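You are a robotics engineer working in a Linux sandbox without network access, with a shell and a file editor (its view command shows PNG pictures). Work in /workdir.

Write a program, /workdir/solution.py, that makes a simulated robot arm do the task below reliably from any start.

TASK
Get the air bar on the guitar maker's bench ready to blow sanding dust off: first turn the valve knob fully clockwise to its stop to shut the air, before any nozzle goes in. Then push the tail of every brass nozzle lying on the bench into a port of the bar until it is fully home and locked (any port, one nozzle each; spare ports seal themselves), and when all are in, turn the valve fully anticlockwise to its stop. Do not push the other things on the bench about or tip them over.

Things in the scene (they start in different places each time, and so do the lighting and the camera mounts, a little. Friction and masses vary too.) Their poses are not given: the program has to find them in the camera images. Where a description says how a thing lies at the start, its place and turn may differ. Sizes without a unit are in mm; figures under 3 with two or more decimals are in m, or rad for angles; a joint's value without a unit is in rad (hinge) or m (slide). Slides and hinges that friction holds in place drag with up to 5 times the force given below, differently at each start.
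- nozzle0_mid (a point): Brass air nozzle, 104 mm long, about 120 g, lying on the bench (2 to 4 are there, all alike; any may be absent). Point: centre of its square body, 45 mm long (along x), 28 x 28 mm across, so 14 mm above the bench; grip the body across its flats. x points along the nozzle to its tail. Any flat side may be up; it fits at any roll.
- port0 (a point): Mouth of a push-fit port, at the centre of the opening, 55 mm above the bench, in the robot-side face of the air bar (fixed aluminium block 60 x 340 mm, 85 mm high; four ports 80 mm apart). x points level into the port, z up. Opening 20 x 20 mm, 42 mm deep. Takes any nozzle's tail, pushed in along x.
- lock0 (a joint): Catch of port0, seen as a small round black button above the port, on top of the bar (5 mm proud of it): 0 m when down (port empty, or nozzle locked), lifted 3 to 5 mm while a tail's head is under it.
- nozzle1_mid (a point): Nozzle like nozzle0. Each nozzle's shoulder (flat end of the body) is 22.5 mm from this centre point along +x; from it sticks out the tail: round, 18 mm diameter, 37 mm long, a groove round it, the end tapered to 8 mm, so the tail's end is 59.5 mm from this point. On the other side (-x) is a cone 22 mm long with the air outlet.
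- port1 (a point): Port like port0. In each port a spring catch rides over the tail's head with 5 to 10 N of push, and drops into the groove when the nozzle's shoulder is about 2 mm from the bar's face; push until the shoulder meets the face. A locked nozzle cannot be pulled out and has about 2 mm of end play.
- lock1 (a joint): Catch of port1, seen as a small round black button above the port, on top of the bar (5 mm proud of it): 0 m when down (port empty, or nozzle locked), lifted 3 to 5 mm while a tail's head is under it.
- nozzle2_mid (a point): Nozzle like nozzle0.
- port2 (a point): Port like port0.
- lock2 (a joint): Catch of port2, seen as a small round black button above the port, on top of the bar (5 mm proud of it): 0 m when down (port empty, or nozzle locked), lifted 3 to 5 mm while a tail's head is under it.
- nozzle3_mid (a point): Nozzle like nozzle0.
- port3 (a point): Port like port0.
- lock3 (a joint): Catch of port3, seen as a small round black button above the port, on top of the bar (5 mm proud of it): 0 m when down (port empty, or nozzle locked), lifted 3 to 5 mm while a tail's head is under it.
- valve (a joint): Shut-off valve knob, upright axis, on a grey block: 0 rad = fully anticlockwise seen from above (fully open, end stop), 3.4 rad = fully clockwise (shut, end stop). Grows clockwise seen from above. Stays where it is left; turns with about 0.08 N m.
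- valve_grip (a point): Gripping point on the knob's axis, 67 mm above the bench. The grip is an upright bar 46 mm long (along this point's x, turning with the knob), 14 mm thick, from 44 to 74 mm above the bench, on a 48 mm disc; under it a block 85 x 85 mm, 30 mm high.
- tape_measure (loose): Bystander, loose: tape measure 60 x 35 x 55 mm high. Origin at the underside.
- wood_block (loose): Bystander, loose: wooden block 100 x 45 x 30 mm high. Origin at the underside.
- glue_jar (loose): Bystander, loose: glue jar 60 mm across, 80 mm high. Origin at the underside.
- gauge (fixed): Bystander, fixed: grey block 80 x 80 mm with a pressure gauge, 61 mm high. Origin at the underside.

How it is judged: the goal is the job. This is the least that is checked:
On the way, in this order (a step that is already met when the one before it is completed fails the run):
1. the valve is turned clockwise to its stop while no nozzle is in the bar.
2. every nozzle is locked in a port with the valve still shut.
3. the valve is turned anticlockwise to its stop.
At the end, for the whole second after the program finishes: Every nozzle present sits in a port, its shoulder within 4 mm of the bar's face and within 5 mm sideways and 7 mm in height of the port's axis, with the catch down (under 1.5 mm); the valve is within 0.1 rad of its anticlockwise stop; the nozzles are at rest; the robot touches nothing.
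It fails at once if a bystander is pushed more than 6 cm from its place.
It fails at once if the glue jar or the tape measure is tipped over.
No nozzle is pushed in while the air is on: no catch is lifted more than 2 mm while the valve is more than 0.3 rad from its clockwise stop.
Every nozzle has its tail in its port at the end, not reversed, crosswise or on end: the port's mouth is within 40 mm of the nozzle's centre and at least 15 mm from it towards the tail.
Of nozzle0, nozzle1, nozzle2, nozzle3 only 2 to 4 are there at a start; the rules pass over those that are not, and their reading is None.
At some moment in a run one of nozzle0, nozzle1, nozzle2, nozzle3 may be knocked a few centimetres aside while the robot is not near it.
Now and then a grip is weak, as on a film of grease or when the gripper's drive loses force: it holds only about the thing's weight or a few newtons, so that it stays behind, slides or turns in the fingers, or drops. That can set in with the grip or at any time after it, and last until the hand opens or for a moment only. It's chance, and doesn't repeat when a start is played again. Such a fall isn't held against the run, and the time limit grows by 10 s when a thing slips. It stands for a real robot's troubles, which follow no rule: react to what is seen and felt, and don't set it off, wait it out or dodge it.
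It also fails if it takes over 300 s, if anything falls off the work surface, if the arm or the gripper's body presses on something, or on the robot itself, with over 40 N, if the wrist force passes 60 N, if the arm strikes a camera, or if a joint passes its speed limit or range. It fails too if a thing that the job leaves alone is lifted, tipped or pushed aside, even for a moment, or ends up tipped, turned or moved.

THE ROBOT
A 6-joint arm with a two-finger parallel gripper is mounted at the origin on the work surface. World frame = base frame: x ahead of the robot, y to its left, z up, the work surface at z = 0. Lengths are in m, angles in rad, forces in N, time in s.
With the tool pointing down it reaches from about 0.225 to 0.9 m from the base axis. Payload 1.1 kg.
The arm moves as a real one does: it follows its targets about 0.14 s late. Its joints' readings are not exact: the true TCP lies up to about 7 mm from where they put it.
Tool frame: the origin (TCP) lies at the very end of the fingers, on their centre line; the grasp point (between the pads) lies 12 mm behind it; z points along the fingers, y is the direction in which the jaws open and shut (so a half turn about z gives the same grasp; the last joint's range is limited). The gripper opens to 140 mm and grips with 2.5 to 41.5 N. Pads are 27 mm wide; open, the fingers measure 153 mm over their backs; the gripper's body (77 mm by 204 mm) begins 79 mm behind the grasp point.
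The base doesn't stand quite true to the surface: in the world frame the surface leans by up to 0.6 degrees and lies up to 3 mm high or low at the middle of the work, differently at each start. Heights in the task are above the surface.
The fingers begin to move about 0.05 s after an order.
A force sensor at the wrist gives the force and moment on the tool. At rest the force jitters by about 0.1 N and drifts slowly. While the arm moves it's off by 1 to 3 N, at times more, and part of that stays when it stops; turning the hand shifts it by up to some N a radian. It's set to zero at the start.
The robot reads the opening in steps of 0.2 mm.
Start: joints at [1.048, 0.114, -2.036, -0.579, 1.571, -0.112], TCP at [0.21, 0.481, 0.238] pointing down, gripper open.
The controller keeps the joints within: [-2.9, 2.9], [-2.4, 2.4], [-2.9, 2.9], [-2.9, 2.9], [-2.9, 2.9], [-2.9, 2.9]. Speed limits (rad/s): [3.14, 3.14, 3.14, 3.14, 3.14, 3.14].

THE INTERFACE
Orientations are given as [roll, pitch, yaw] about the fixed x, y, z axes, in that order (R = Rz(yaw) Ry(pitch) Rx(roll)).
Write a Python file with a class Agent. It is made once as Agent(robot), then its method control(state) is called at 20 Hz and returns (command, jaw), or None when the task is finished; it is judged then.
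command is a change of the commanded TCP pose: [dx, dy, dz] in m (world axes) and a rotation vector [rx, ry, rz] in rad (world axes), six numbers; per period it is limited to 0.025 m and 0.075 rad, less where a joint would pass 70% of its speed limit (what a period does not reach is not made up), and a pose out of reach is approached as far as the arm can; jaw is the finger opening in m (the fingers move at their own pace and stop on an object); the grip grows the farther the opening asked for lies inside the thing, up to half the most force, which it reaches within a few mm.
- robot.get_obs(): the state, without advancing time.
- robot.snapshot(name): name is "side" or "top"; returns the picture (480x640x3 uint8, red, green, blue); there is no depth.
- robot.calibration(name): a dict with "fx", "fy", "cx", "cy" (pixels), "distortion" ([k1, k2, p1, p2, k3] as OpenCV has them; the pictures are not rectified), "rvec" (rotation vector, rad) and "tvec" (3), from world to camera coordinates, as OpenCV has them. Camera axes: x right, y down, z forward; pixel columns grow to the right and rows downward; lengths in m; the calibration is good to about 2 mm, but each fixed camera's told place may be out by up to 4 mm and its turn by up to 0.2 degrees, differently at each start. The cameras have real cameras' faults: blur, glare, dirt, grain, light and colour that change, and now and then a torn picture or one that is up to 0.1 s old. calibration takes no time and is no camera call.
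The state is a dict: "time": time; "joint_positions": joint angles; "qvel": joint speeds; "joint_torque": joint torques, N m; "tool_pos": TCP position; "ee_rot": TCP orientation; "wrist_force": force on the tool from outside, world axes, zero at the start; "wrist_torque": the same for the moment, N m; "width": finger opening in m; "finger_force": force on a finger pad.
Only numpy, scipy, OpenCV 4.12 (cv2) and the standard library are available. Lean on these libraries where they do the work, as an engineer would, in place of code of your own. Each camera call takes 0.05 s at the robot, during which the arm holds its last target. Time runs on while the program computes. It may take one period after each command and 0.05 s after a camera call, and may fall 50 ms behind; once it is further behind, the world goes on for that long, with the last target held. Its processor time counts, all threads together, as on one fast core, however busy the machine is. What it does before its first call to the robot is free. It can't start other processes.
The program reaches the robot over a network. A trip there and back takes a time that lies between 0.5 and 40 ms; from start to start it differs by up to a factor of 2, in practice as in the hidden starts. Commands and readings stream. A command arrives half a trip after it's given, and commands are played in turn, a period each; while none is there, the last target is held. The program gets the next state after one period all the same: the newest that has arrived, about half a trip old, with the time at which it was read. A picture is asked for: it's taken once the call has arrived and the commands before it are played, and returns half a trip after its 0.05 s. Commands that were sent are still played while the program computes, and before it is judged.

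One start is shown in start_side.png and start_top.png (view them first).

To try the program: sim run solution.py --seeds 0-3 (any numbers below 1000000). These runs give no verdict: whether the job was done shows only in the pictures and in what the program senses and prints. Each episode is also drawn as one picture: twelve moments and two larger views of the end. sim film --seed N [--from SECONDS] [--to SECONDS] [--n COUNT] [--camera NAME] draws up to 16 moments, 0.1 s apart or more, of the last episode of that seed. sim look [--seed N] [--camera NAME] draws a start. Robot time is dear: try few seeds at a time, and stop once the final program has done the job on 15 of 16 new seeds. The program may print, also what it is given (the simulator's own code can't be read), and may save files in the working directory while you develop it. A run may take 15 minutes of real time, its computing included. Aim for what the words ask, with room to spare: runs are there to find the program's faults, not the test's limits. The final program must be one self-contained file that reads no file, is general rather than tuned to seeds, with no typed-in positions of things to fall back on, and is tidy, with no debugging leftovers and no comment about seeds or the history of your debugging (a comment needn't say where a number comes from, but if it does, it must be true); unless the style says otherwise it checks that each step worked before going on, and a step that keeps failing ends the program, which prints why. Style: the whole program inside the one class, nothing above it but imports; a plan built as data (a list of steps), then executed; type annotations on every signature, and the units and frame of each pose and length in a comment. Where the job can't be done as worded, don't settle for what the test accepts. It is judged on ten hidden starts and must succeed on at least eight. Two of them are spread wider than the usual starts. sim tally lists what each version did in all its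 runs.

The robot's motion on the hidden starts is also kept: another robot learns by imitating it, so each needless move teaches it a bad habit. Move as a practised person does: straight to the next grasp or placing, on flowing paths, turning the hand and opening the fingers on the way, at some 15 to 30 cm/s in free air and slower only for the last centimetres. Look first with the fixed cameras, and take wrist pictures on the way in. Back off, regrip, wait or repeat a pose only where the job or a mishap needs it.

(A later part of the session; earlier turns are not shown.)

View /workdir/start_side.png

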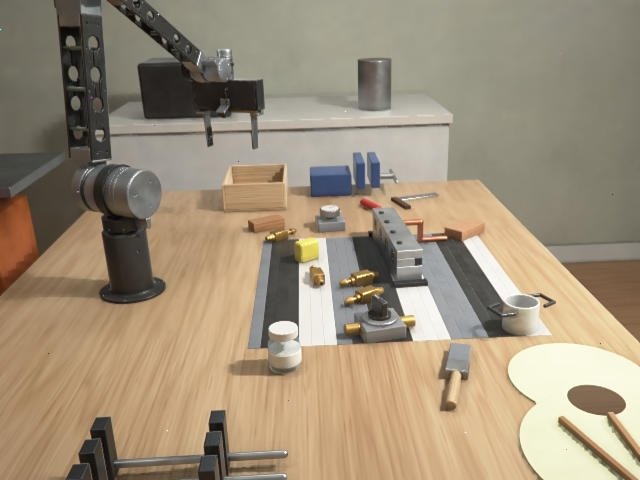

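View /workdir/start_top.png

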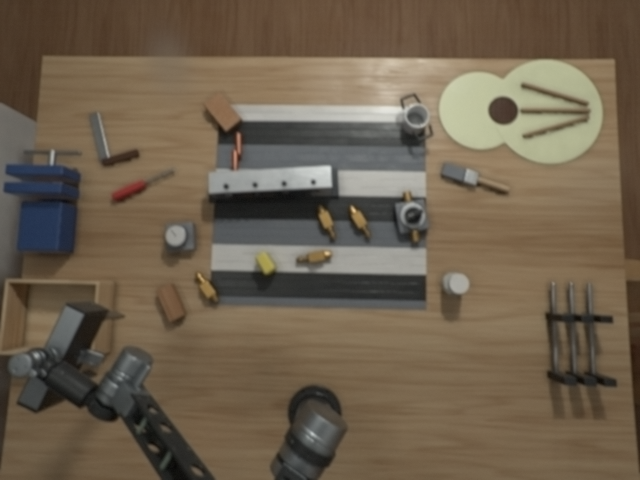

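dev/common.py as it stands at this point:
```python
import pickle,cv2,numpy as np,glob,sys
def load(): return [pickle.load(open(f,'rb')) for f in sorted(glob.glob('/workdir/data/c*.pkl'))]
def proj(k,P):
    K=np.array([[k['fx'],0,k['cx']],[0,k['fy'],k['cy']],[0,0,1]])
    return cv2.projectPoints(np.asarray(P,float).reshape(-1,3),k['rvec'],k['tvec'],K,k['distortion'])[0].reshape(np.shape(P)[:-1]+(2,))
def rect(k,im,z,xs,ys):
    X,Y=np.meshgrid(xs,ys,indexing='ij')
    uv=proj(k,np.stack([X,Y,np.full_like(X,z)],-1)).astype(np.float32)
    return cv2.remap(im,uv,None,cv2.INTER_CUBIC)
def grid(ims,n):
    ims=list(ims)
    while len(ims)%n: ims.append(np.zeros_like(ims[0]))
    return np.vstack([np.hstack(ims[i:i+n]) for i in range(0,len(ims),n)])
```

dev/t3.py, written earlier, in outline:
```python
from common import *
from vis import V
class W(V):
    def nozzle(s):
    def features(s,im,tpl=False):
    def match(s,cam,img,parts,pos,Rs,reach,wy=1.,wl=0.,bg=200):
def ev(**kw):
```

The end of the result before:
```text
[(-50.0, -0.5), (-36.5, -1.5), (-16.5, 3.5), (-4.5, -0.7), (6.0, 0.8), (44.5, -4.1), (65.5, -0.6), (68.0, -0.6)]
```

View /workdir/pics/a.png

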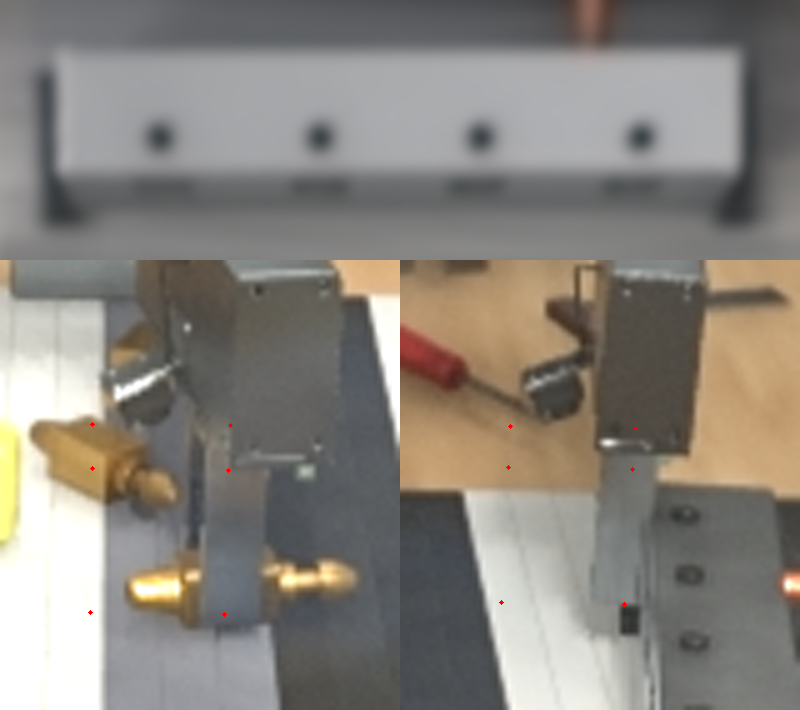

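```bash
cd /workdir; cat > solution.py <<'E'
from types import SimpleNamespace
from typing import Any, Callable, Generator, Sequence

import cv2
import numpy as np
from scipy.optimize import linear_sum_assignment
from scipy.spatial.transform import Rotation


class Agent:
    """Shuts the air valve, plugs every nozzle into the air bar and opens the valve again.

    Lengths are in m, angles in rad, forces in N and times in s, unless a comment says otherwise.
    "Scene frame" is the world frame as the top camera reports it, with z above the bench.
    "Arm frame" is the world frame as the joints report it: scene frame + self.shift.
    A yaw is the direction of a thing's x axis about world z. The tool always points down,
    so a hand pose is a TCP position (arm frame) and a yaw.
    """

    Motion = Generator[None, None, Any]  # yields once per control period
    Thing = SimpleNamespace  # pos (m, scene frame), yaw (rad) and what else is known of it
    Model = list[list[tuple[np.ndarray, tuple]]]  # parts, each of (convex solid, RGB colour)
    Views = dict[str, np.ndarray]  # colour-balanced pictures by camera name

    # Things (m, each in its own frame; heights above the bench)
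    BODY_WIDTH = 0.028  # nozzle body across its flats
    AXIS_HEIGHT = 0.014  # axis of a lying nozzle
    SHOULDER = 0.0225  # nozzle centre to shoulder
    TAIL = 0.037  # shoulder to the tail's end
    PORT_HEIGHT = 0.055
    PORT_SPREAD = (0.12, 0.04, -0.04, -0.12)  # along the bar from its middle
    BUTTON_HEIGHT = 0.088
    BUTTON_SETBACK = 0.016  # behind the bar's face
    KNOB_WIDTH = 0.014
    VALVE_TRAVEL = 3.4  # rad, stop to stop; at 0 the knob lies along the block's pipes

    # Robot
    PERIOD = 0.05
    ARM_OFFSET = 0.059  # m, TCP to the left of the first joint's plane
    WRIST_RANGE = 2.86  # rad, the part of the last joint's range that is used
    FIRM_GRIP = 14.0  # N on a pad; a sound grip gives about 20

    # Motion (m, TCP heights in the arm frame)
    TRAVEL_HEIGHT = 0.105  # clears everything in the work area
    PICK_HEIGHT = 0.006
    KNOB_HEIGHT = 0.054
    GRIP_BACK = 0.002  # pads behind the nozzle's centre, which keeps them off the bar
    STANDOFF = 0.010  # tail's end to the bar's face before the push
    SPEED = 0.28  # m/s
    ACCELERATION = 0.9  # m/s^2
    TURN_RATE = 1.3  # rad/s
    TRIES = 5  # of one step

    # Vision
    AREA = ((0.15, 0.87), (-0.60, 0.60))  # m, scene frame: x and y ranges that are searched
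    CELL = 0.003  # m, cell of the plan view
    NOZZLE_SCORE = 0.50  # least template score that counts as a nozzle

    # ------------------------------------------------------------------ plan

    def __init__(self, robot: Any) -> None:
        cv2.setNumThreads(1)
        self.robot = robot
        self.models = self._build_models()
        self.cameras = {name: self._camera(robot.calibration(name)) for name in ("top", "side")}
        self.plan_maps: dict[float, np.ndarray] = {}
        self.state = robot.get_obs()

        # The pose wanted, and the pose last sent (arm frame)
        self.target = np.array(self.state["tool_pos"])
        self.yaw = float(self.state["joint_positions"][0] - self.state["joint_positions"][5])
        self.jaw = float(self.state["width"])
        self.sent_pos = self.target.copy()
        self.sent_rot = Rotation.from_euler("xyz", self.state["ee_rot"])

        self.shift = np.zeros(3)  # m, arm frame less scene frame, felt at the valve
        self.port_trim = np.zeros(3)  # m along, across and above a port's axis, felt when plugging
        self.side_offset = np.zeros(2)  # pixels, where the side camera sees the bar less expected
        self.bar = self.valve = self.tape = None
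        self.loose: list[Agent.Thing] = []  # nozzles known to lie on the bench
        self.filled: set[int] = set()  # ports that hold a nozzle
        self.count = 0  # nozzles in all
        self.lost_near: np.ndarray | None = None  # m, scene frame: where a nozzle went astray
        self.run = self._execute()

    def control(self, state: dict) -> tuple[np.ndarray, float] | None:
        """Runs the plan for one period and returns the change of the wanted pose."""
        self.state = state
        try:
            next(self.run)
        except StopIteration:
            return None
        rot = Rotation.from_euler("xyz", [np.pi, 0.0, self.yaw])
        command = np.r_[self.target - self.sent_pos, (rot * self.sent_rot.inv()).as_rotvec()]
        self.sent_pos, self.sent_rot = self.target.copy(), rot
        return command, self.jaw

    def _make_plan(self) -> list[tuple[str, Callable, tuple]]:
        """The job as (name, action, arguments)."""
        return [
            ("shut the valve", self._shut_valve, ()),
            *[(f"plug in nozzle {n}", self._fill_ports, (n,)) for n in range(1, self.count + 1)],
            ("check the bar", self._check_bar, ()),
            ("open the valve", self._turn_valve, (0.0,)),
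            ("withdraw", self._withdraw, ()),
        ]

    def _execute(self) -> Motion:
        if (yield from self._attempt("survey the bench", self._survey, ())):
            for step in self._make_plan():
                if not (yield from self._attempt(*step)):
                    return
            print(f"Done: {len(self.filled)} nozzles are locked in and the air is on.")

    def _attempt(self, name: str, action: Callable, arguments: tuple) -> Motion:
        """Runs a step until it works. A step reports a failure by raising RuntimeError."""
        for _ in range(self.TRIES):
            try:
                yield from action(*arguments)
                return True
            except RuntimeError as failure:
                print(f"{self.state['time']:.1f} s, {name}: {failure}")
        print(f"Giving up: could not {name} in {self.TRIES} tries.")
        yield from self._withdraw()
        return False

    # ------------------------------------------------------------------ steps

    def _survey(self) -> Motion:
        """Finds the bar, the valve, the tape measure and the nozzles."""
        yield
        views = {"top": self._picture("top", 3), "side": self._picture("side")}
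        self.bar = self._find_bar(views)
        self.valve = self._find_valve(views)
        self.tape = self._find_tape(views["top"])
        self.loose = self._find_nozzles(views, [])
        self.count = len(self.loose)
        if not self.loose:
            raise RuntimeError("no nozzle is to be seen")

    def _shut_valve(self) -> Motion:
        yield from self._turn_valve(self.VALVE_TRAVEL)
        self._update_nozzles()

    def _fill_ports(self, number: int) -> Motion:
        """Plugs in one more nozzle, unless `number` ports are filled already."""
        if len(self.filled) >= number:
            return
        if self.lost_near is not None or not self.loose:
            yield from self._search()
            if len(self.filled) >= number:
                return
        nozzle, port = self._choose()
        yield from self._pick(nozzle)
        try:
            yield from self._carry(nozzle, port)
            yield from self._plug(port, nozzle.seat_height, nozzle.lead)
        except RuntimeError:
            yield from self._put_back(nozzle)
            raise
        self._update_nozzles()

    def _check_bar(self) -> Motion:
        """With the hand back at the valve, makes sure that every nozzle is home; mends it if not."""
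        yield from self._reach_knob(0.0)
        gaps = self._inspect_ports(self._picture("top", 2))
        proud = [port for port, gap in gaps.items() if gap > 0.004]
        self._update_nozzles()
        if not proud and not self.loose:
            return
        fault = f"{len(proud)} nozzles were not home and {len(self.loose)} lay on the bench"
        for port in proud:
            yield from self._push_home(port, gaps[port])
        if self.loose:
            self.filled = set(gaps)
            self.count = len(self.filled) + len(self.loose)
            yield from self._fill_ports(len(self.filled) + 1)
        raise RuntimeError(fault)

    def _withdraw(self) -> Motion:
        yield from self._set_jaw(max(self.jaw, 0.05))
        yield from self._glide([self._above(self.target) + [0, 0, 0.02]], self.yaw)
        yield from self._wait(4)

    # ------------------------------------------------------------------ valve

    def _knob_yaw(self) -> float:
        """The knob's yaw at the valve's present angle (rad, world)."""
        return self.valve.yaw - self.valve.angle

    def _reach_knob(self, goal: float) -> Motion:
        """Puts the open fingers round the knob, with wrist range to spare for a turn to `goal`."""
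        spot = self.valve.pos + self.shift + [0, 0, self.KNOB_HEIGHT]
        turn = self.valve.angle - goal  # rad of yaw
        turn += np.copysign(0.25, turn)
        yaws = self._knob_yaw() + np.pi * np.arange(-4, 5)
        wrist = self._bearing(spot) - yaws
        short = np.maximum(np.abs(wrist - turn) - self.WRIST_RANGE, 0.0)
        cost = np.abs(yaws - self.yaw) + 10 * (short > 0) + 100 * (np.abs(wrist) > self.WRIST_RANGE)
        yaw = yaws[np.argmin(cost + short)]
        if np.linalg.norm(spot - self.target) > 0.02:
            self.jaw = 0.045
            yield from self._travel(spot, yaw)
        elif abs(yaw - self.yaw) > 0.3:
            yield from self._set_jaw(0.066)  # wide enough to swing round the knob's ends
            yield from self._glide([spot], yaw)
            yield from self._wait(2)
        else:
            self.yaw += np.clip(yaw - self.yaw, -0.05, 0.05)

    def _turn_valve(self, goal: float) -> Motion:
        """Turns the valve to the stop at `goal` (rad), with a second grip if the wrist needs it."""
        stopped = False
        while not stopped:
            yield from self._reach_knob(goal)
            try:
                stopped = yield from self._twist(goal)
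            finally:
                self.jaw = 0.045
            yield from self._set_jaw(self.jaw)
        if abs(self.valve.angle - goal) > (0.45 if goal else 0.15):
            raise RuntimeError(f"the knob stuck {abs(self.valve.angle - goal):.2f} rad from its stop")
        self.valve.yaw, self.valve.angle = self._knob_yaw() + goal, goal

    def _twist(self, goal: float) -> Motion:
        """Grips and turns the knob, yielding to side forces.

        Returns True at a stop, which prises the firmly gripping jaws apart, and False at the
        end of the wrist's range.
        """
        yield from self._wait(1)
        force0, torque0 = self.state["wrist_force"].copy(), self.state["wrist_torque"][2]
        yield from self._set_jaw(0.0)
        if not self.KNOB_WIDTH - 0.003 < self.state["width"] < self.KNOB_WIDTH + 0.012:
            yield from self._withdraw()
            raise RuntimeError("the fingers did not close on the knob")
        sense = -1.0 if goal else 1.0  # of the yaw
        zero = self._felt_yaw() + self._wrap(self._knob_yaw() - self._felt_yaw(), np.pi)
        zero += self.valve.angle  # the hand's yaw at valve angle 0
        rate, strained, track = 0.0, 0, []
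        while strained < 4:
            prised = max(self.state["width"] - self.KNOB_WIDTH - 0.0003, 0.0) / 0.027  # rad
            self.valve.angle = zero - (self._felt_yaw() - sense * prised)
            if self.state["finger_force"] < self.FIRM_GRIP and prised > 0.05:
                self.yaw = self._felt_yaw()
                yield from self._set_jaw(0.045)
                raise RuntimeError("the grip on the knob gave way")
            resistance = -sense * (self.state["wrist_torque"][2] - torque0)
            blocked = prised > 0.02 and resistance > 0.5
            strained = strained + 1 if blocked else 0
            room = self.WRIST_RANGE + sense * (self._bearing(self.target) - self.yaw)
            if room < 0.01 and not blocked:
                yield from self._wait(3)
                self.valve.angle = zero - self._felt_yaw()
                return False
            left = sense * (zero - goal - self.yaw)
            rate = min(rate + 0.25, 1.4, 0.45 + 2.5 * max(left - 0.15, 0.0), 0.2 + 5 * room)
            if blocked:
                rate = 0.0
            elif prised < 0.02:
                track.append(np.r_[self.state["tool_pos"][:2], self._felt_yaw()])
            self.yaw += sense * rate * self.PERIOD
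            self.target = self.target + self._give(self.state["wrist_force"] - force0)
            yield
        self._learn_shift(np.array(track))
        return True

    def _learn_shift(self, track: np.ndarray) -> None:
        """Locates the knob's axis from the hand's (x, y, yaw) while turning (arm frame).

        The axis lies on the jaws' middle plane at every yaw.
        """
        if len(track) > 10:
            normals = np.c_[-np.sin(track[:, 2]), np.cos(track[:, 2])]
            off = np.sum(normals * (track[:, :2] - (self.valve.pos + self.shift)[:2]), axis=1)
            self.shift[:2] += np.linalg.solve(normals.T @ normals + np.eye(2), normals.T @ off)

    # ------------------------------------------------------------------ nozzles

    def _choose(self) -> tuple[Thing, int]:
        """The nozzle to take next and its port: short ways, and those close to the bar first."""
        free = [port for port in range(len(self.PORT_SPREAD)) if port not in self.filled]
        if not free:
            raise RuntimeError("no port is free")
        ways = [[np.linalg.norm(nozzle.pos - self._port(port)) ** 2 + 20 * self._crowding(port)
                 for port in free] for nozzle in self.loose]
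        pairs = [(self.loose[i], free[j]) for i, j in zip(*linear_sum_assignment(ways))]
        cost = [np.linalg.norm(nozzle.pos - self.target) + 0.3 * nozzle.misses
                + 4 * min((self.bar.pos - nozzle.pos) @ self._axes(self.bar.yaw)[0], 0.12)
                for nozzle, _ in pairs]
        return pairs[int(np.argmin(cost))]

    def _crowding(self, port: int) -> float:
        """How far (m) the tape measure reaches into the room a nozzle needs before a port."""
        if self.tape is None:
            return 0.0
        line = self._port(port) - np.outer(np.linspace(0, 0.115, 12), self._axes(self.bar.yaw)[0])
        return max(0.02 - self._distance(line, self.tape.pos, self.tape.yaw, (0.03, 0.0175)), 0.0)

    def _plan_grip(self, nozzle: Thing) -> tuple[np.ndarray, float, float]:
        """TCP position (arm frame), yaw and opening that keep the fingers clear of other things.

        The tool's x points to the tail. A yaw a little off the nozzle's is allowed, as the
        closing jaws square the nozzle up.
        """
        bearing = self._bearing(nozzle.pos)
        square = bearing + self._wrap(nozzle.yaw - bearing)
        yaw = float(np.clip(square, bearing - self.WRIST_RANGE, bearing + self.WRIST_RANGE))
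        along, across, _ = self._axes(yaw)
        # Footprints as (centre, yaw, half lengths), m in the scene frame
        boxes = [(self.bar.pos + 0.03 * self._axes(self.bar.yaw)[0], self.bar.yaw, (0.03, 0.18)),
                 (self.valve.pos, self.valve.yaw, (0.0425, 0.0425)),
                 (self.valve.pos, self.valve.yaw, (0.072, 0.012))]
        boxes += [(self._port(port), self.bar.yaw, (0.067, 0.014)) for port in self.filled]
        boxes += [(n.pos, n.yaw, (0.055, 0.014)) for n in self.loose if n is not nozzle]
        if self.tape is not None:
            boxes.append((self.tape.pos, self.tape.yaw, (0.03, 0.0175)))
        options = []
        for back in self.GRIP_BACK + np.array([0.0, 0.004, -0.004, 0.008]):
            centre = nozzle.pos - back * self._axes(square)[0]
            for slack in (0.013, 0.010, 0.007, 0.005, 0.003):  # each side of the body
                half = self.BODY_WIDTH / 2 + 0.0135 * abs(yaw - square) + slack
                backs = np.array([centre + u * along + v * (half + 0.0065) * across
                                  for u in (-0.0135, 0.0, 0.0135) for v in (-1, 1)])
                room = min(self._distance(backs, *box) for box in boxes)
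                merit = min(room, slack) - 0.3 * abs(back - self.GRIP_BACK)
                options.append((merit, centre, 2 * half))
        merit, centre, opening = options[int(np.argmax([option[0] for option in options]))]
        if merit < -0.002:
            nozzle.misses += 1
            raise RuntimeError("there is no room for the fingers beside the nozzle")
        return np.r_[(centre + self.shift)[:2], self.PICK_HEIGHT], yaw, opening

    def _pick(self, nozzle: Thing) -> Motion:
        """Grips a lying nozzle across its flats, looking on the way down that it is still there."""
        spot, yaw, opening = self._plan_grip(nozzle)
        self.loose.remove(nozzle)
        self.lost_near = nozzle.pos
        yield from self._travel(spot, yaw, opening, nozzle)
        for _ in range(2):
            yield from self._set_jaw(0.0)
            if self.state["finger_force"] > self.FIRM_GRIP:
                break
            yield from self._set_jaw(opening)
        if not self._holding():
            yield from self._set_jaw(opening)
            raise RuntimeError("the fingers did not close on the nozzle's body")
        nozzle.grip = self.target.copy(), self.yaw, opening
        nozzle.seat_height = self.state["tool_pos"][2] + self.PORT_HEIGHT - self.AXIS_HEIGHT
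        nozzle.lead = float((nozzle.pos + self.shift - spot) @ self._axes(yaw)[0])  # TCP to centre

    def _carry(self, nozzle: Thing, port: int) -> Motion:
        """Brings the tail up to a port and looks from the side at how the nozzle sits in the hand."""
        spot = self._seat(port, nozzle.seat_height, nozzle.lead)
        spot -= (self.TAIL + self.STANDOFF) * self._axes(self.bar.yaw)[0]
        yield from self._travel(spot, self.bar.yaw, carrying=True)
        yield from self._wait(1)
        backwards, pitch, slid = self._look_at_hand(nozzle)
        if backwards or abs(pitch) > 0.1 or abs(slid) > 0.011:
            backwards, pitch, slid = self._look_at_hand(nozzle)
        if backwards:
            nozzle.pos = nozzle.pos + 0.012 * self._axes(nozzle.yaw)[0]
            nozzle.yaw += np.pi
            self.loose.append(nozzle)
            raise RuntimeError("the nozzle is the wrong way round")
        if abs(pitch) > 0.1 or abs(slid) > 0.011:
            raise RuntimeError("the nozzle sits askew in the fingers")
        nozzle.lead += slid

    def _put_back(self, nozzle: Thing) -> Motion:
        """Lays a nozzle that is still in the hand where it was taken from."""
        spot, yaw, opening = nozzle.grip
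        if self._holding():
            try:
                yield from self._travel(spot + [0, 0, 0.002], yaw, carrying=True)
            except RuntimeError as mishap:
                print(f"Laying the nozzle down: {mishap}")
        self.lost_near = None if any(n is nozzle for n in self.loose) else self.target - self.shift
        yield from self._set_jaw(opening)

    def _plug(self, port: int, height: float, lead: float) -> Motion:
        """Pushes the held nozzle into a port until its shoulder meets the face, and lets go.

        `height` is the TCP's height (arm frame) that puts the nozzle on the port's axis, `lead`
        the distance from the TCP forward to the nozzle's centre.
        """
        axes = self._axes(self.bar.yaw)
        seat = self._seat(port, height, lead)
        force0 = self.state["wrist_force"].copy()
        # Offsets (mm across and up) at which to seek the mouth if the tail meets the face
        for across, up in ((0, 0), (7, 0), (-7, 0), (0, 7), (0, -7), (7, 7), (-7, 7), (7, -7),
                           (-7, -7), (14, 0), (-14, 0)):
            if across or up:
                along = (self.state["tool_pos"] - seat) @ axes[0] - 0.004
                clear = self.target + (along - (self.target - seat) @ axes[0]) * axes[0]
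                yield from self._glide([clear, seat + [along, across / 1e3, up / 1e3] @ axes], self.yaw)
            gap = yield from self._push(seat, force0)
            if gap < self.TAIL - 0.008:
                break
        else:
            yield from self._glide([self.target - 0.012 * axes[0]], self.yaw)
            raise RuntimeError("the tail did not find the port")
        felt = axes @ (self.state["tool_pos"] - seat)
        self.filled.add(port)
        self.lost_near = None
        if abs(gap) < 0.006:
            self.port_trim += felt * [0.5, 0.8, 0.5]
            yield from self._let_go()
        else:
            print(f"{self.state['time']:.1f} s: the push ended {gap * 1e3:.0f} mm short of home")
            yield from self._let_go()
            yield from self._push_home(port, gap if gap > 0 else 0.015)

    def _push_home(self, port: int, gap: float) -> Motion:
        """Takes a new grip on a nozzle that stands about `gap` out of its port and pushes it in."""
        along = self._axes(self.bar.yaw)[0]
        seat = self._seat(port, self.PICK_HEIGHT + self.PORT_HEIGHT - self.AXIS_HEIGHT, 0.006)
        if np.linalg.norm(self.target - seat) < 0.05:
            seat = self.target + ((seat - self.target) @ along) * along
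            yield from self._glide([seat - gap * along], self.yaw)
            yield from self._wait(3)
        else:
            yield from self._travel(seat - gap * along, self.bar.yaw, 0.05)
        force0 = self.state["wrist_force"].copy()
        self.filled.discard(port)
        self.lost_near = self._port(port)
        yield from self._set_jaw(0.0)
        yield from self._push(seat + 0.004 * along, force0)
        self.filled.add(port)
        self.lost_near = None
        yield from self._let_go()

    def _push(self, seat: np.ndarray, force0: np.ndarray) -> Motion:
        """Pushes along the port's axis, yielding sideways, until the hand stalls or overshoots.

        `seat` is the TCP position (arm frame) with the nozzle home. Returns how far short of it
        the hand is, which is negative if the fingers slid along the nozzle.
        """
        along = self._axes(self.bar.yaw)[0]
        stalled, gaps = 0, []
        while True:
            if self.state["width"] < self.BODY_WIDTH - 0.004:
                raise RuntimeError("the nozzle left the fingers")
            force = self.state["wrist_force"] - force0
            thrust = -force @ along
            gap = float((seat - self.state["tool_pos"]) @ along)
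            gaps.append(gap)
            limit = 9.0 if gap > self.TAIL - 0.008 else 20.0  # N, at the mouth and inside
            still = len(gaps) > 3 and gaps[-4] - gap < 0.0005
            stalled = stalled + 1 if still and thrust > 0.8 * limit else 0
            if stalled >= (2 if abs(gap) < 0.006 else 6) or gap < -0.008 or len(gaps) > 240:
                return gap
            speed = 0.026 * np.clip(1.0 - thrust / limit, -0.5, 1.0)
            self.target = self.target + speed * self.PERIOD * along + self._give(force + thrust * along)
            yield

    def _let_go(self) -> Motion:
        """Takes the thrust off and opens the fingers."""
        self.target = np.array(self.state["tool_pos"])
        yield from self._wait(1)
        yield from self._set_jaw(0.048)

    def _search(self) -> Motion:
        """Moves the arm out of the top camera's way and finds the nozzles again."""
        near = self.target if self.lost_near is None else self.lost_near
        bearing = np.arctan2(near[1], near[0])
        side = -np.sign(bearing) if abs(bearing) > 0.35 else np.sign(bearing)
        for radius, swing in ((np.hypot(*near[:2]) - 0.06, bearing + 0.5 * side), (0.3, side)):
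            spot = np.array([radius * np.cos(swing), radius * np.sin(swing), self.TRAVEL_HEIGHT + 0.02])
            yaw = self._bearing(spot) + np.clip(self.yaw - self._bearing(spot), -2.6, 2.6)
            yield from self._glide([self._above(self.target), spot], yaw)
            yield from self._wait(4)
            self._update_nozzles()
            if len(self.loose) + len(self.filled) >= self.count:
                break
        else:
            gaps = self._inspect_ports(self._picture("top", 2))
            self.filled |= set(gaps)
            if not self.loose and len(self.filled) < self.count:
                raise RuntimeError("a nozzle is nowhere to be seen")
        self.lost_near = None

    def _holding(self) -> bool:
        return abs(self.state["width"] - self.BODY_WIDTH) < 0.003

    def _port(self, port: int) -> np.ndarray:
        """Centre of a port's mouth (scene frame)."""
        return self.bar.pos + [0, self.PORT_SPREAD[port], self.PORT_HEIGHT] @ self._axes(self.bar.yaw)

    def _seat(self, port: int, height: float, lead: float) -> np.ndarray:
        """TCP position (arm frame) at which the held nozzle is home in a port."""
        offset = self.port_trim + [-self.SHOULDER - lead, 0, height - self.PORT_HEIGHT]
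        return self._port(port) + self.shift + offset @ self._axes(self.bar.yaw)

    # ------------------------------------------------------------------ motion

    def _travel(self, spot: np.ndarray, yaw: float, opening: float | None = None,
                watch: Thing | None = None, carrying: bool = False) -> Motion:
        """One arch up, across and down to `spot` (arm frame), feeling for a bump on the way down.

        The fingers take `opening` on the way. `watch` is a nozzle that must still be in its
        place when the hand comes down.
        """
        for _ in self._glide([self._above(self.target), self._above(spot), spot], yaw, land=True):
            if carrying and self.state["width"] < self.BODY_WIDTH - 0.004:
                raise RuntimeError("the nozzle slipped out of the fingers")
            if opening is not None and self.target[2] > self.TRAVEL_HEIGHT - 0.03:
                self.jaw = opening
            descending = np.linalg.norm((spot - self.target)[:2]) < 0.02
            if not descending or self.target[2] > self.TRAVEL_HEIGHT - 0.01:
                lift0 = self.state["wrist_force"][2]
            elif self.state["wrist_force"][2] - lift0 > 7.0:
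                self.target = self.state["tool_pos"] + [0, 0, 0.002]
                if self.target[2] > spot[2] + 0.011:
                    raise RuntimeError("the hand came down on something")
                break
            yield
            if watch is not None and descending:
                if self._moved(watch) and self._moved(watch):
                    raise RuntimeError("the nozzle has been moved")
                watch = None
        yield from self._wait(2)

    def _glide(self, corners: Sequence[np.ndarray], yaw: float, land: bool = False) -> Motion:
        """Moves through `corners` (arm frame), rounding them; `land` slows the last centimetres."""
        points = [self.target]
        for corner in corners:
            if np.linalg.norm(corner - points[-1]) > 0.001:
                points.append(np.array(corner))
        if len(points) == 1:
            points.append(corners[-1] + [0, 0, 1e-4])
        u = np.linspace(0, 1, 20)[:, None]
        curve = [points[0][None]]
        for before, corner, after in zip(points, points[1:], points[2:]):
            ends = [corner + (end - corner) * min(0.49, 0.05 / np.linalg.norm(end - corner))
                    for end in (before, after)]
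            curve.append((1 - u) ** 2 * ends[0] + 2 * u * (1 - u) * corner + u ** 2 * ends[1])
        curve = np.vstack(curve + [points[-1]])
        marks = np.r_[0, np.cumsum(np.linalg.norm(np.diff(curve, axis=0), axis=1))]
        way, step = np.linspace(0, marks[-1], 200, retstep=True)
        path = np.column_stack([np.interp(way, marks, axis) for axis in curve.T])

        # The hand turns while it is high up, or all the way if it never is
        high = way[path[:, 2] > self.TRAVEL_HEIGHT - 0.025]
        first, last = (high[0], high[-1]) if len(high) > 10 else (0.0, way[-1])
        turning = np.clip(np.minimum(way - first, last - way) / (0.15 * (last - first)), 0, 1)
        yaws = self.yaw + (yaw - self.yaw) * np.cumsum(turning) / turning.sum()

        bend = np.linalg.norm(np.gradient(np.gradient(path, step, axis=0), step, axis=0), axis=1)
        speed = np.minimum(self.SPEED, np.sqrt(1.5 * self.ACCELERATION / (bend + 1e-6)))
        speed = np.minimum(speed, self.TURN_RATE / (np.abs(np.gradient(yaws, step)) + 1e-6))
        if land:
            speed = np.minimum(speed, 0.03 + 2.6 * (way[-1] - way))
        speed[[0, -1]] = 0.0
        reachable = speed ** 2 + 2 * self.ACCELERATION * np.abs(way[:, None] - way)
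        speed = np.sqrt(reachable.min(axis=1))
        times = np.r_[0, np.cumsum(2 * step / (speed[1:] + speed[:-1]))]
        for time in np.linspace(0, times[-1], int(times[-1] / self.PERIOD) + 2)[1:]:
            self.target = np.array([np.interp(time, times, axis) for axis in path.T])
            self.yaw = float(np.interp(time, times, yaws))
            yield

    def _set_jaw(self, opening: float) -> Motion:
        """Orders an opening and waits until the fingers have it or have stopped on something."""
        self.jaw = opening
        for count in range(20):
            width = self.state["width"]
            if abs(width - opening) < 0.004:
                return
            yield
            if count > 2 and abs(self.state["width"] - width) < 0.0005:
                return

    def _wait(self, periods: int) -> Motion:
        for _ in range(periods):
            yield

    def _above(self, spot: np.ndarray) -> np.ndarray:
        return np.array([spot[0], spot[1], max(spot[2], self.TRAVEL_HEIGHT)])

    def _bearing(self, spot: np.ndarray) -> float:
        """The first joint's angle with the TCP at `spot`; the last joint's is this less the yaw."""
        return float(np.arctan2(spot[1], spot[0]) - np.arcsin(self.ARM_OFFSET / np.hypot(*spot[:2])))

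    def _felt_yaw(self) -> float:
        """The hand's measured yaw, in the same turn as the wanted one."""
        return self.yaw + self._wrap(self.state["ee_rot"][2] - self.yaw)

    @staticmethod
    def _give(force: np.ndarray) -> np.ndarray:
        """The step (m, world axes) by which the hand yields in one period to a force on it."""
        return np.clip(6e-5 * (force - np.clip(force, -0.8, 0.8)), -6e-4, 6e-4)

    # ------------------------------------------------------------------ geometry

    @staticmethod
    def _wrap(angle: float, period: float = 2 * np.pi) -> float:
        return (angle + period / 2) % period - period / 2

    @staticmethod
    def _axes(yaw: float, pitch: float = 0.0) -> np.ndarray:
        """A thing's x, y and z axes in the world, as rows."""
        return Rotation.from_euler("yz", [pitch, yaw]).as_matrix().T

    def _distance(self, points: np.ndarray, centre: np.ndarray, yaw: float, half: tuple) -> float:
        """Least distance in plan from `points` to a rectangle; negative inside it."""
        beyond = np.abs((np.atleast_2d(points) - centre) @ self._axes(yaw).T)[:, :2] - half
        outside = np.linalg.norm(np.maximum(beyond, 0), axis=1)
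        return float(np.min(outside + np.minimum(beyond.max(axis=1), 0)))

    # ------------------------------------------------------------------ finding things

    def _find_bar(self, views: Views) -> Thing:
        """The middle of the foot of the bar's face, and the ports' yaw, from the row of buttons."""
        light = self._plan_view(np.log(views["top"][..., 1] + 20), self.BUTTON_HEIGHT)
        spots = cv2.morphologyEx(cv2.GaussianBlur(light, (0, 0), 0.8), cv2.MORPH_BLACKHAT, np.ones((7, 7)))
        spots = cv2.GaussianBlur(spots, (0, 0), 1.0)
        best, cells = 0.0, None
        for yaw in np.arange(-0.8, 0.8, 0.02):
            steps = np.outer(self.PORT_SPREAD, [-np.sin(yaw), np.cos(yaw)]) / self.CELL
            steps = steps.round().astype(int)
            row = np.min([np.roll(spots, -step, (0, 1)) for step in steps], axis=0)
            if row.max() > best:
                best, cells = row.max(), np.unravel_index(row.argmax(), row.shape) + steps
        if best < 0.08:
            raise RuntimeError("the air bar is not to be seen")
        buttons = np.array([self._cell_pos(np.array([i, j]) - 2 + self._peak(spots[i - 2:i + 3, j - 2:j + 3]))
                            for i, j in cells])
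        across = self.PORT_SPREAD @ buttons
        yaw = float(np.arctan2(-across[0], across[1]))
        pos = buttons.mean(axis=0) - self.BUTTON_SETBACK * self._axes(yaw)[0]
        _, self.side_offset, _ = self._match("side", views["side"], "buttons", pos, [yaw], 7)
        return SimpleNamespace(pos=pos, yaw=yaw)

    def _find_valve(self, views: Views) -> Thing:
        """The valve's axis, its block's yaw and the knob's angle from the open stop."""
        radius = np.hypot(*np.mgrid[-12:13, -12:13]) * self.CELL
        ring = cv2.GaussianBlur(np.float32((radius > 0.024) - 0.3 * (radius > 0.036)), (0, 0), 1.0)
        plan = self._plan_view(views["top"][..., 1].copy(), 0.04)
        likeness = np.pad(cv2.matchTemplate(plan, ring, cv2.TM_CCOEFF_NORMED), 12)
        yaws = np.linspace(-np.pi / 2, np.pi / 2, 19)
        places = [self._cell_pos(cell) for _, cell in self._maxima(likeness, 4, 15)]
        fits = [self._match("top", views["top"], "valve", pos, yaws, 4) for pos in places]
        best = int(np.argmax([fit[0] for fit in fits]))
        score, offset, yaw = fits[best]
        if score < 0.25:
            raise RuntimeError("the valve is not to be seen")
        pos = self._displace(places[best] + [0, 0, 0.035], offset) * [1, 1, 0]
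        yaws = np.linspace(0, 2 * np.pi, 36, endpoint=False)
        turns = [self._axes(a) for a in yaws]
        scores = sum(self._scores(camera, views[camera], "knob", pos, turns, reach).max(axis=(1, 2))
                     for camera, reach in (("top", 1), ("side", 6)))
        # The air is on at the start, which settles the half turn that the knob's outline leaves open
        angle = (yaw - yaws[scores.argmax()] + 0.2) % np.pi - 0.2
        return SimpleNamespace(pos=pos, yaw=yaw, angle=angle)

    def _find_tape(self, top: np.ndarray) -> Thing | None:
        """The tape measure: of the strong yellow patches, the one that is least orange."""
        patches = [pos for strength, pos, _ in self._yellow_patches(top) if strength > 0.18]
        colours = [cv2.getRectSubPix(top, (3, 3), tuple(self._project("top", pos))).mean(axis=(0, 1))
                   for pos in patches]
        if not patches:
            return None
        pos = patches[int(np.argmax([(g - b) / (r - b + 10) for r, g, b in colours]))]
        pos = self._displace(pos, np.zeros(2), 0.04) * [1, 1, 0]
        score, offset, yaw = self._match("top", top, "tape", pos, np.linspace(0, np.pi, 13), 5)
        return SimpleNamespace(pos=self._displace(pos, offset), yaw=yaw) if score > 0.5 else None

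    def _find_nozzles(self, views: Views, known: list[Thing]) -> list[Thing]:
        """Nozzles that lie on the bench, other than the `known` ones."""
        found = []
        for strength, pos, yaw in self._yellow_patches(views["top"]):
            behind = (pos - self.bar.pos) @ self._axes(self.bar.yaw)[0] > 0
            if (strength < 0.12 or behind
                    or self._distance(pos, self.valve.pos, self.valve.yaw, (0.072, 0.03)) < 0.012
                    or self.tape and self._distance(pos, self.tape.pos, self.tape.yaw, (0.03, 0.0175)) < 0.012
                    or any(self._distance(pos, n.pos, n.yaw, (0.06, 0.014)) < 0.008 for n in known + found)
                    or any(self._distance(self._displace(pos, np.zeros(2), self.PORT_HEIGHT), self._port(port),
                                          self.bar.yaw, (0.067, 0.014)) < 0.008 for port in self.filled)):
                continue
            fits = []
            for way in (yaw, yaw + np.pi):
                yaws = way + np.linspace(-0.24, 0.24, 5)
                score, offset, turn = self._match("top", views["top"], "nozzle", pos, yaws, 7)
                centre = self._displace(pos, offset)
                side_score, side_offset, _ = self._match("side", views["side"], "nozzle", centre, [turn], 8)
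                fits.append(SimpleNamespace(pos=centre, yaw=turn, score=score, side_score=side_score,
                                            side_offset=side_offset, misses=0))
            best = fits[int(np.argmax([fit.score + 0.3 * fit.side_score for fit in fits]))]
            if best.score > self.NOZZLE_SCORE:
                found.append(best)
        return found

    def _update_nozzles(self) -> None:
        """Looks over the bench again. Nozzles that the arm may be hiding are kept as they were."""
        views = {name: self._picture(name) for name in self.cameras}
        seen, unseen = [], []
        for nozzle in self.loose:
            score, offset, _ = self._match("top", views["top"], "nozzle", nozzle.pos, [nozzle.yaw], 3)
            in_place = score > nozzle.score - 0.07 and np.linalg.norm(offset) < 1.2
            (seen if in_place else unseen).append(nozzle)
        hidden = [n for n in unseen if self._under_arm(n.pos)]
        found = [n for n in self._find_nozzles(views, seen) if not self._under_arm(n.pos)]
        unseen = hidden + [n for n in unseen if all(n is not other for other in hidden)]
        for nozzle in found:
            ways = [np.linalg.norm(nozzle.pos - other.pos) for other in unseen]
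            if ways and min(ways) < 0.09:
                unseen.pop(int(np.argmin(ways)))
        self.loose = seen + found + unseen

    def _under_arm(self, pos: np.ndarray) -> bool:
        """Whether the hand or the forearm may hide from the top camera a nozzle at `pos`."""
        tcp = self.state["tool_pos"]
        hand = tcp + [0, 0, 0.13] + np.outer(np.linspace(-0.09, 0.09, 7), self._axes(self.yaw)[1])
        arm = np.linspace(tcp + [0, 0, 0.22], tcp * [0.3, 0.3, 0] + [0, 0, 0.45], 15)
        pixels = self._project("top", np.vstack([hand, arm])) - self._project("top", pos)
        return bool(np.linalg.norm(pixels, axis=1).min() < 32)

    def _moved(self, nozzle: Thing) -> bool:
        """Whether the side camera, if it had a fair view of a nozzle, no longer finds it in place."""
        if nozzle.side_score < 0.45:
            return False
        score, offset, _ = self._match("side", self._picture("side"), "nozzle", nozzle.pos, [nozzle.yaw], 10)
        return score < nozzle.side_score - 0.15 or np.linalg.norm(offset - nozzle.side_offset) > 2.0

    def _look_at_hand(self, nozzle: Thing) -> tuple[bool, float, float]:
        """How the held nozzle sits: (reversed, pitch in rad, m that it is ahead of where expected)."""
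        side = self._picture("side")
        along = self._axes(self.yaw)[0]
        pos = self.state["tool_pos"] - self.shift + nozzle.lead * along
        pos[2] += self.PORT_HEIGHT - nozzle.seat_height
        pitches = np.linspace(-0.45, 0.45, 7)
        turns = [self._axes(self.yaw, pitch) for pitch in pitches] + [self._axes(self.yaw + np.pi)]
        scores = self._scores("side", side, "held", pos, turns, 12)
        forward, backward, level = scores[:-1].max(), scores[-1].max(), scores[3].max()
        if max(forward, backward) < 0.4:
            return False, 0.0, 0.0
        index, _, column = self._peak(scores[:-1])
        pitch = float(np.interp(index, range(7), pitches)) if forward > level + 0.02 else 0.0
        pixels_per_m = (self._project("side", pos + 0.01 * along) - self._project("side", pos))[0] / 0.01
        return backward > forward + 0.02, pitch, (column - 12 - self.side_offset[0]) / pixels_per_m

    def _inspect_ports(self, top: np.ndarray) -> dict[int, float]:
        """Shoulder-to-face gap (m) of each port in which the top camera finds, or may miss, a nozzle."""
        along = self._axes(self.bar.yaw)[0]
        gaps = {}
        for port in range(len(self.PORT_SPREAD)):
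            pos = self._port(port) - (self.SHOULDER + 0.012) * along
            score, offset, _ = self._match("top", top, "plugged", pos, [self.bar.yaw], 7)
            error = self._axes(self.bar.yaw) @ (self._displace(pos, offset) - pos)
            if score > self.NOZZLE_SCORE and abs(error[1]) < 0.006:
                gaps[port] = 0.012 - error[0]
            elif port in self.filled and self._under_arm(pos):
                gaps[port] = 0.0
        return gaps

    def _yellow_patches(self, top: np.ndarray) -> list[tuple[float, np.ndarray, float]]:
        """Yellow patches of a nozzle's size: (strength, position in the scene frame, yaw of the axis)."""
        plan = self._plan_view(self._yellowness(cv2.GaussianBlur(top, (0, 0), 0.8)), self.AXIS_HEIGHT)
        plan = cv2.morphologyEx(plan, cv2.MORPH_TOPHAT, np.ones((19, 19)))
        plan = cv2.resize(plan, None, fx=0.5, fy=0.5, interpolation=cv2.INTER_AREA)
        x, y = np.mgrid[-11:12, -11:12] * 2 * self.CELL
        yaws = np.linspace(0, np.pi, 12, endpoint=False)
        replies = []
        for yaw in yaws:
            u, v = x * np.cos(yaw) + y * np.sin(yaw), y * np.cos(yaw) - x * np.sin(yaw)
            core = np.exp(-(u / 0.045) ** 4 - (v / 0.014) ** 2)
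            surround = np.exp(-(u / 0.062) ** 4 - (v / 0.032) ** 4)
            kernel = core - surround * core.sum() / surround.sum()
            replies.append(cv2.filter2D(plan, -1, np.float32(kernel / np.sum(kernel ** 2))))
        replies = np.array(replies)
        return [(strength, self._cell_pos(2 * cell + 0.5) + [0, 0, self.AXIS_HEIGHT],
                 yaws[replies[:, cell[0], cell[1]].argmax()])
                for strength, cell in self._maxima(replies.max(axis=0), 20, 7)]

    # ------------------------------------------------------------------ template matching

    def _build_models(self) -> dict[str, SimpleNamespace]:
        """Rough likenesses of the things (sizes here in mm, each in the thing's own frame).

        `weights` say how much edges, yellowness, plain yellow faces and brightness count in a match.
        """
        brass, dull, bright = (150, 125, 50), (105, 85, 30), (220, 185, 80)
        cone = [(self._lathe(((-44.5, 5), (-22.5, 10)), 0), bright)]
        body = self._cuboid((-22, 22), (-13.4, 13.4), (-13.4, 13.4), dull, brass)
        tail = [[(self._lathe(profile, 0), bright)] for profile in (
            ((22.5, 8.4), (30, 8.4)), ((30, 5), (42, 5)), ((42, 7.4), (44, 8.4), (49, 8.4), (59, 3.4)))]
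        fingers = [self._cuboid((-15.5, 11.5), y, (-8, 40), (90,) * 3, (90,) * 3)
                   for y in ((-20.5, -14), (14, 20.5))]
        disc = [(self._lathe(((35, 24), (44, 24)), 2), (48,) * 3)]
        block = self._cuboid((-42.5, 42.5), (-42.5, 42.5), (0, 30), (110,) * 3, (130,) * 3)
        plate = [(self._lathe(((30, 35), (34, 35)), 2), (175,) * 3)]
        pipes = [[(self._lathe(((42 * end, 11), (70 * end, 11)), 0) + [0, 0, 0.015], brass)] for end in (-1, 1)]
        grip = self._cuboid((-23, 23), (-7, 7), (44, 74), (35,) * 3, (55,) * 3)
        pointer = self._cuboid((3, 21), (-1.5, 1.5), (74, 74), (220,) * 3, (220,) * 3)
        buttons = [[(self._lathe(((85, 6), (90, 6)), 2) + [self.BUTTON_SETBACK, y, 0], (30,) * 3)]
                   for y in self.PORT_SPREAD]
        tape = self._cuboid((-29, 29), (-16.5, 16.5), (0, 54), (170, 170, 50), (190, 190, 60))
        table = {
            "nozzle": ([cone, body, *tail], 200, (1, 0.8, 1.5, 0)),
            "held": ([cone, body, *tail, *fingers], 200, (1, 1.5, 0, 0)),
            "plugged": ([cone, body], 200, (1, 0.8, 1.5, 0)),
            "tape": ([tape], 100, (1, 1, 1, 0)),
            "valve": ([*pipes, block + plate + disc], 100, (1, 0.5, 0, 0.5)),
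            "knob": ([disc + grip + pointer], 160, (1, 0, 0, 0.7)),
            "buttons": (buttons, 120, (1, 0, 0, 0.5)),
        }
        return {name: SimpleNamespace(parts=parts, ground=ground, weights=np.array(weights) / sum(weights))
                for name, (parts, ground, weights) in table.items()}

    @staticmethod
    def _cuboid(x: tuple, y: tuple, z: tuple, side: tuple, top: tuple) -> list[tuple[np.ndarray, tuple]]:
        """A box spanning the given ranges (mm), as its corners (m) with a colour, and its top face."""
        corners = np.array([[a, b, c] for c in z for a in x for b in y]) / 1e3
        return [(corners, side), (corners[4:], top)]

    @staticmethod
    def _lathe(profile: tuple, axis: int) -> np.ndarray:
        """Points (m) on a turned solid, from (place on the axis, radius) pairs in mm."""
        turn = np.linspace(0, 2 * np.pi, 20, endpoint=False)
        rings = [np.c_[np.full(20, at), radius * np.cos(turn), radius * np.sin(turn)] for at, radius in profile]
        return np.roll(np.vstack(rings), axis, axis=1) / 1e3

    def _match(self, camera: str, image: np.ndarray, name: str, pos: np.ndarray,
               yaws: Sequence[float], reach: int) -> tuple[float, np.ndarray, float]:
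        """Best (score, offset in pixels, yaw) of a model near `pos` (scene frame)."""
        scores = self._scores(camera, image, name, pos, [self._axes(yaw) for yaw in yaws], reach)
        index, row, column = self._peak(scores)
        yaw = float(np.interp(index, range(len(yaws)), yaws))
        return float(scores.max()), np.array([column, row]) - reach, yaw

    def _scores(self, camera: str, image: np.ndarray, name: str, pos: np.ndarray,
                turns: Sequence[np.ndarray], reach: int) -> np.ndarray:
        """Likeness (0 to 1) of picture and model for each turn and each offset up to `reach` pixels."""
        model = self.models[name]
        points = np.vstack([solid for part in model.parts for solid, _ in part])
        pixels = self._project(camera, np.vstack([points @ axes for axes in turns]) + pos)
        corner = np.floor(pixels.min(axis=0)).astype(int) - 5
        size = np.ceil(pixels.max(axis=0)).astype(int) + 6 - corner
        window = cv2.getRectSubPix(image, tuple(size + 2 * reach), tuple(corner + (size - 1) / 2))
        edges, yellow, plain, light = self._features(window, True)
        scores = []
        for axes in turns:
            drawing = self._draw(camera, model, pos, axes, corner, size)
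            own_edges, own_yellow, own_plain, own_light = self._features(drawing, False)
            faces = np.float32(own_yellow > 0.2) * own_plain ** 2
            pairs = ((edges, own_edges / np.sum(own_edges ** 2), cv2.TM_CCORR),
                     (yellow, own_yellow, cv2.TM_CCOEFF_NORMED),
                     (plain, faces / (faces.sum() + 1e-6), cv2.TM_CCORR),
                     (light, own_light, cv2.TM_CCOEFF_NORMED))
            scores.append(sum(weight * cv2.matchTemplate(*pair)
                              for weight, pair in zip(model.weights, pairs) if weight))
        return np.array(scores)

    def _draw(self, camera: str, model: SimpleNamespace, pos: np.ndarray, axes: np.ndarray,
              corner: np.ndarray, size: np.ndarray) -> np.ndarray:
        """Paints a model, far parts first, into the window of the picture at `corner` (pixels)."""
        canvas = np.full((3 * size[1], 3 * size[0], 3), model.ground, np.uint8)
        eye = self.cameras[camera].eye
        depths = [np.linalg.norm(part[0][0].mean(axis=0) @ axes + pos - eye) for part in model.parts]
        for index in np.argsort(depths)[::-1]:
            for solid, colour in model.parts[index]:
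                pixels = 3 * (self._project(camera, solid @ axes + pos) - corner) + 1
                cv2.fillConvexPoly(canvas, cv2.convexHull(np.int32(np.round(16 * pixels))), colour, shift=4)
        drawing = cv2.resize(canvas, tuple(size), interpolation=cv2.INTER_AREA)
        return cv2.GaussianBlur(np.float32(drawing), (0, 0), 0.8)

    def _features(self, image: np.ndarray, level: bool) -> tuple[np.ndarray, ...]:
        """Edge directions, yellowness, plainness and brightness; `level` removes the wood's yellow."""
        image = cv2.GaussianBlur(image, (0, 0), 0.5)
        light = image @ np.float32([0.3, 0.55, 0.15])
        yellow = self._yellowness(image)
        if level:
            ground = cv2.morphologyEx(yellow, cv2.MORPH_OPEN, np.ones((27, 27)))
            yellow = (yellow - ground) / np.maximum(1 - 2 * ground, 0.4)
        floor = 0.045 ** 2  # squared slope that counts as half an edge
        edges, power = 0.0, floor
        for channel in (np.log(light + 30), 1.5 * yellow):
            dx, dy = cv2.Sobel(channel, -1, 1, 0, scale=1 / 8), cv2.Sobel(channel, -1, 0, 1, scale=1 / 8)
            edges = edges + np.dstack([dx * dx - dy * dy, 2 * dx * dy])
            power = power + dx * dx + dy * dy
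        return edges / power[..., None], yellow, floor / power, light

    @staticmethod
    def _yellowness(image: np.ndarray) -> np.ndarray:
        red, green, blue = cv2.split(image)
        return np.maximum(np.minimum(red, green) - blue, 0) / (np.maximum(red, green) + 20)

    @staticmethod
    def _peak(values: np.ndarray) -> np.ndarray:
        """Index of the greatest value, refined by a parabola along each axis."""
        index = np.array(np.unravel_index(values.argmax(), values.shape))
        refined = index.astype(float)
        for axis, step in enumerate(np.eye(values.ndim, dtype=int)):
            if 0 < index[axis] < values.shape[axis] - 1:
                low, mid, high = (values[tuple(index + k * step)] for k in (-1, 0, 1))
                refined[axis] += 0.5 * (low - high) / min(low - 2 * mid + high, -1e-9)
        return refined

    @staticmethod
    def _maxima(values: np.ndarray, count: int, spacing: int) -> list[tuple[float, np.ndarray]]:
        """The greatest values with their (row, column), at least `spacing` cells apart."""
        values, found = values.copy(), []
        for _ in range(count):
            _, value, _, place = cv2.minMaxLoc(values)
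            found.append((value, np.array(place[::-1])))
            cv2.circle(values, place, spacing, -1, cv2.FILLED)
        return found

    # ------------------------------------------------------------------ cameras

    @staticmethod
    def _camera(calibration: dict) -> SimpleNamespace:
        """A camera's parameters; `eye` is its place (m, world frame)."""
        c = calibration
        rotation = cv2.Rodrigues(np.array(c["rvec"], float))[0]
        matrix = np.array([[c["fx"], 0, c["cx"]], [0, c["fy"], c["cy"]], [0, 0, 1]])
        return SimpleNamespace(rotation=rotation, eye=-rotation.T @ c["tvec"], matrix=matrix,
                               rvec=np.array(c["rvec"], float), tvec=np.array(c["tvec"], float),
                               distortion=np.array(c["distortion"], float))

    def _picture(self, camera: str, frames: int = 1) -> np.ndarray:
        """The median of some frames, scaled so that the middle of the work area is mid grey."""
        shots = [np.float32(self.robot.snapshot(camera)) for _ in range(frames)]
        image = shots[0] if frames == 1 else np.median(shots, axis=0)
        middle = np.mean(self.AREA, axis=1)
        grid = np.mgrid[-0.16:0.16:0.015, -0.25:0.25:0.015, 0:1].reshape(3, -1).T + [*middle, 0]
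        columns, rows = np.round(self._project(camera, grid)).astype(int).T
        samples = image[rows, columns] + 1
        tint = np.median(samples / samples.mean(axis=1, keepdims=True), axis=0)
        return cv2.transform(image, np.diag(110 / (tint * samples.mean())))

    def _project(self, camera: str, points: np.ndarray) -> np.ndarray:
        """Pixels (column, row) of points in the scene frame."""
        c = self.cameras[camera]
        pixels, _ = cv2.projectPoints(np.reshape(points, (-1, 3)), c.rvec, c.tvec, c.matrix, c.distortion)
        return pixels.reshape(*np.shape(points)[:-1], 2)

    def _displace(self, pos: np.ndarray, offset: np.ndarray, height: float | None = None) -> np.ndarray:
        """The point at `height` (default: that of `pos`) that the top camera sees `offset` pixels from `pos`."""
        c = self.cameras["top"]
        pixel = (self._project("top", pos) + offset).reshape(1, 1, 2)
        ray = np.append(cv2.undistortPoints(pixel, c.matrix, c.distortion), 1.0) @ c.rotation
        return c.eye + ray * ((pos[2] if height is None else height) - c.eye[2]) / ray[2]

    def _plan_view(self, channel: np.ndarray, height: float) -> np.ndarray:
        """A top picture resampled on the level plane at `height`: rows along x, columns along y."""
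        if height not in self.plan_maps:
            x, y = np.meshgrid(*[np.arange(low, high, self.CELL) for low, high in self.AREA], indexing="ij")
            self.plan_maps[height] = np.float32(self._project("top", np.dstack([x, y, np.full_like(x, height)])))
        return cv2.remap(channel, self.plan_maps[height], None, cv2.INTER_LINEAR, borderMode=cv2.BORDER_REPLICATE)

    def _cell_pos(self, cell: np.ndarray) -> np.ndarray:
        """The point on the bench (scene frame) under a cell of the plan view."""
        return np.append(np.array(self.AREA)[:, 0] + self.CELL * cell, 0.0)
E
cat > dev/off.py <<'E'
from common import *
sys.path.insert(0,'/workdir')
from solution import Agent
import time
from t3 import N
class R:
    def __init__(s,d): s.d=d;s.i=0
    def calibration(s,c): return s.d['cal'][c]
    def get_obs(s): return s.d['obs']
    def snapshot(s,c): s.i+=1; return s.d[c][s.i%4]
if __name__=='__main__':
  for n,d in enumerate(load()):
    a=Agent(R(d));a.NOZZLE_SCORE=.3;t=time.process_time();list(a._survey());t1=time.process_time()
    print(n,'t %.2f'%(t1-t),'side',a.side_offset.round(1),'valve %.2f %.2f'%(a.valve.yaw,a.valve.angle),'tape',a.tape and (a.tape.pos.round(3),round(a.tape.yaw,2)),'crowd',[round(a._crowding(p)*1e3) for p in range(4)])
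    for z in a.loose:
        m=[np.cos(q[2]-z.yaw) for q in N.get(n,[]) if np.hypot(*(z.pos[:2]-q[:2]))<.02]
        print('     ',z.pos[:2].round(3),'%.2f s %.2f %.2f'%(z.yaw,z.score,z.side_score),z.side_offset.round(1),'ok' if m and m[0]>.9 else 'FLIP' if m else 'FALSE')
    a.NOZZLE_SCORE=.5;t=time.process_time();a._update_nozzles();print('      upd %.2f'%(time.process_time()-t),len(a.loose),len(N.get(n,[])))
E
OMP_NUM_THREADS=1 python3 dev/off.py
```

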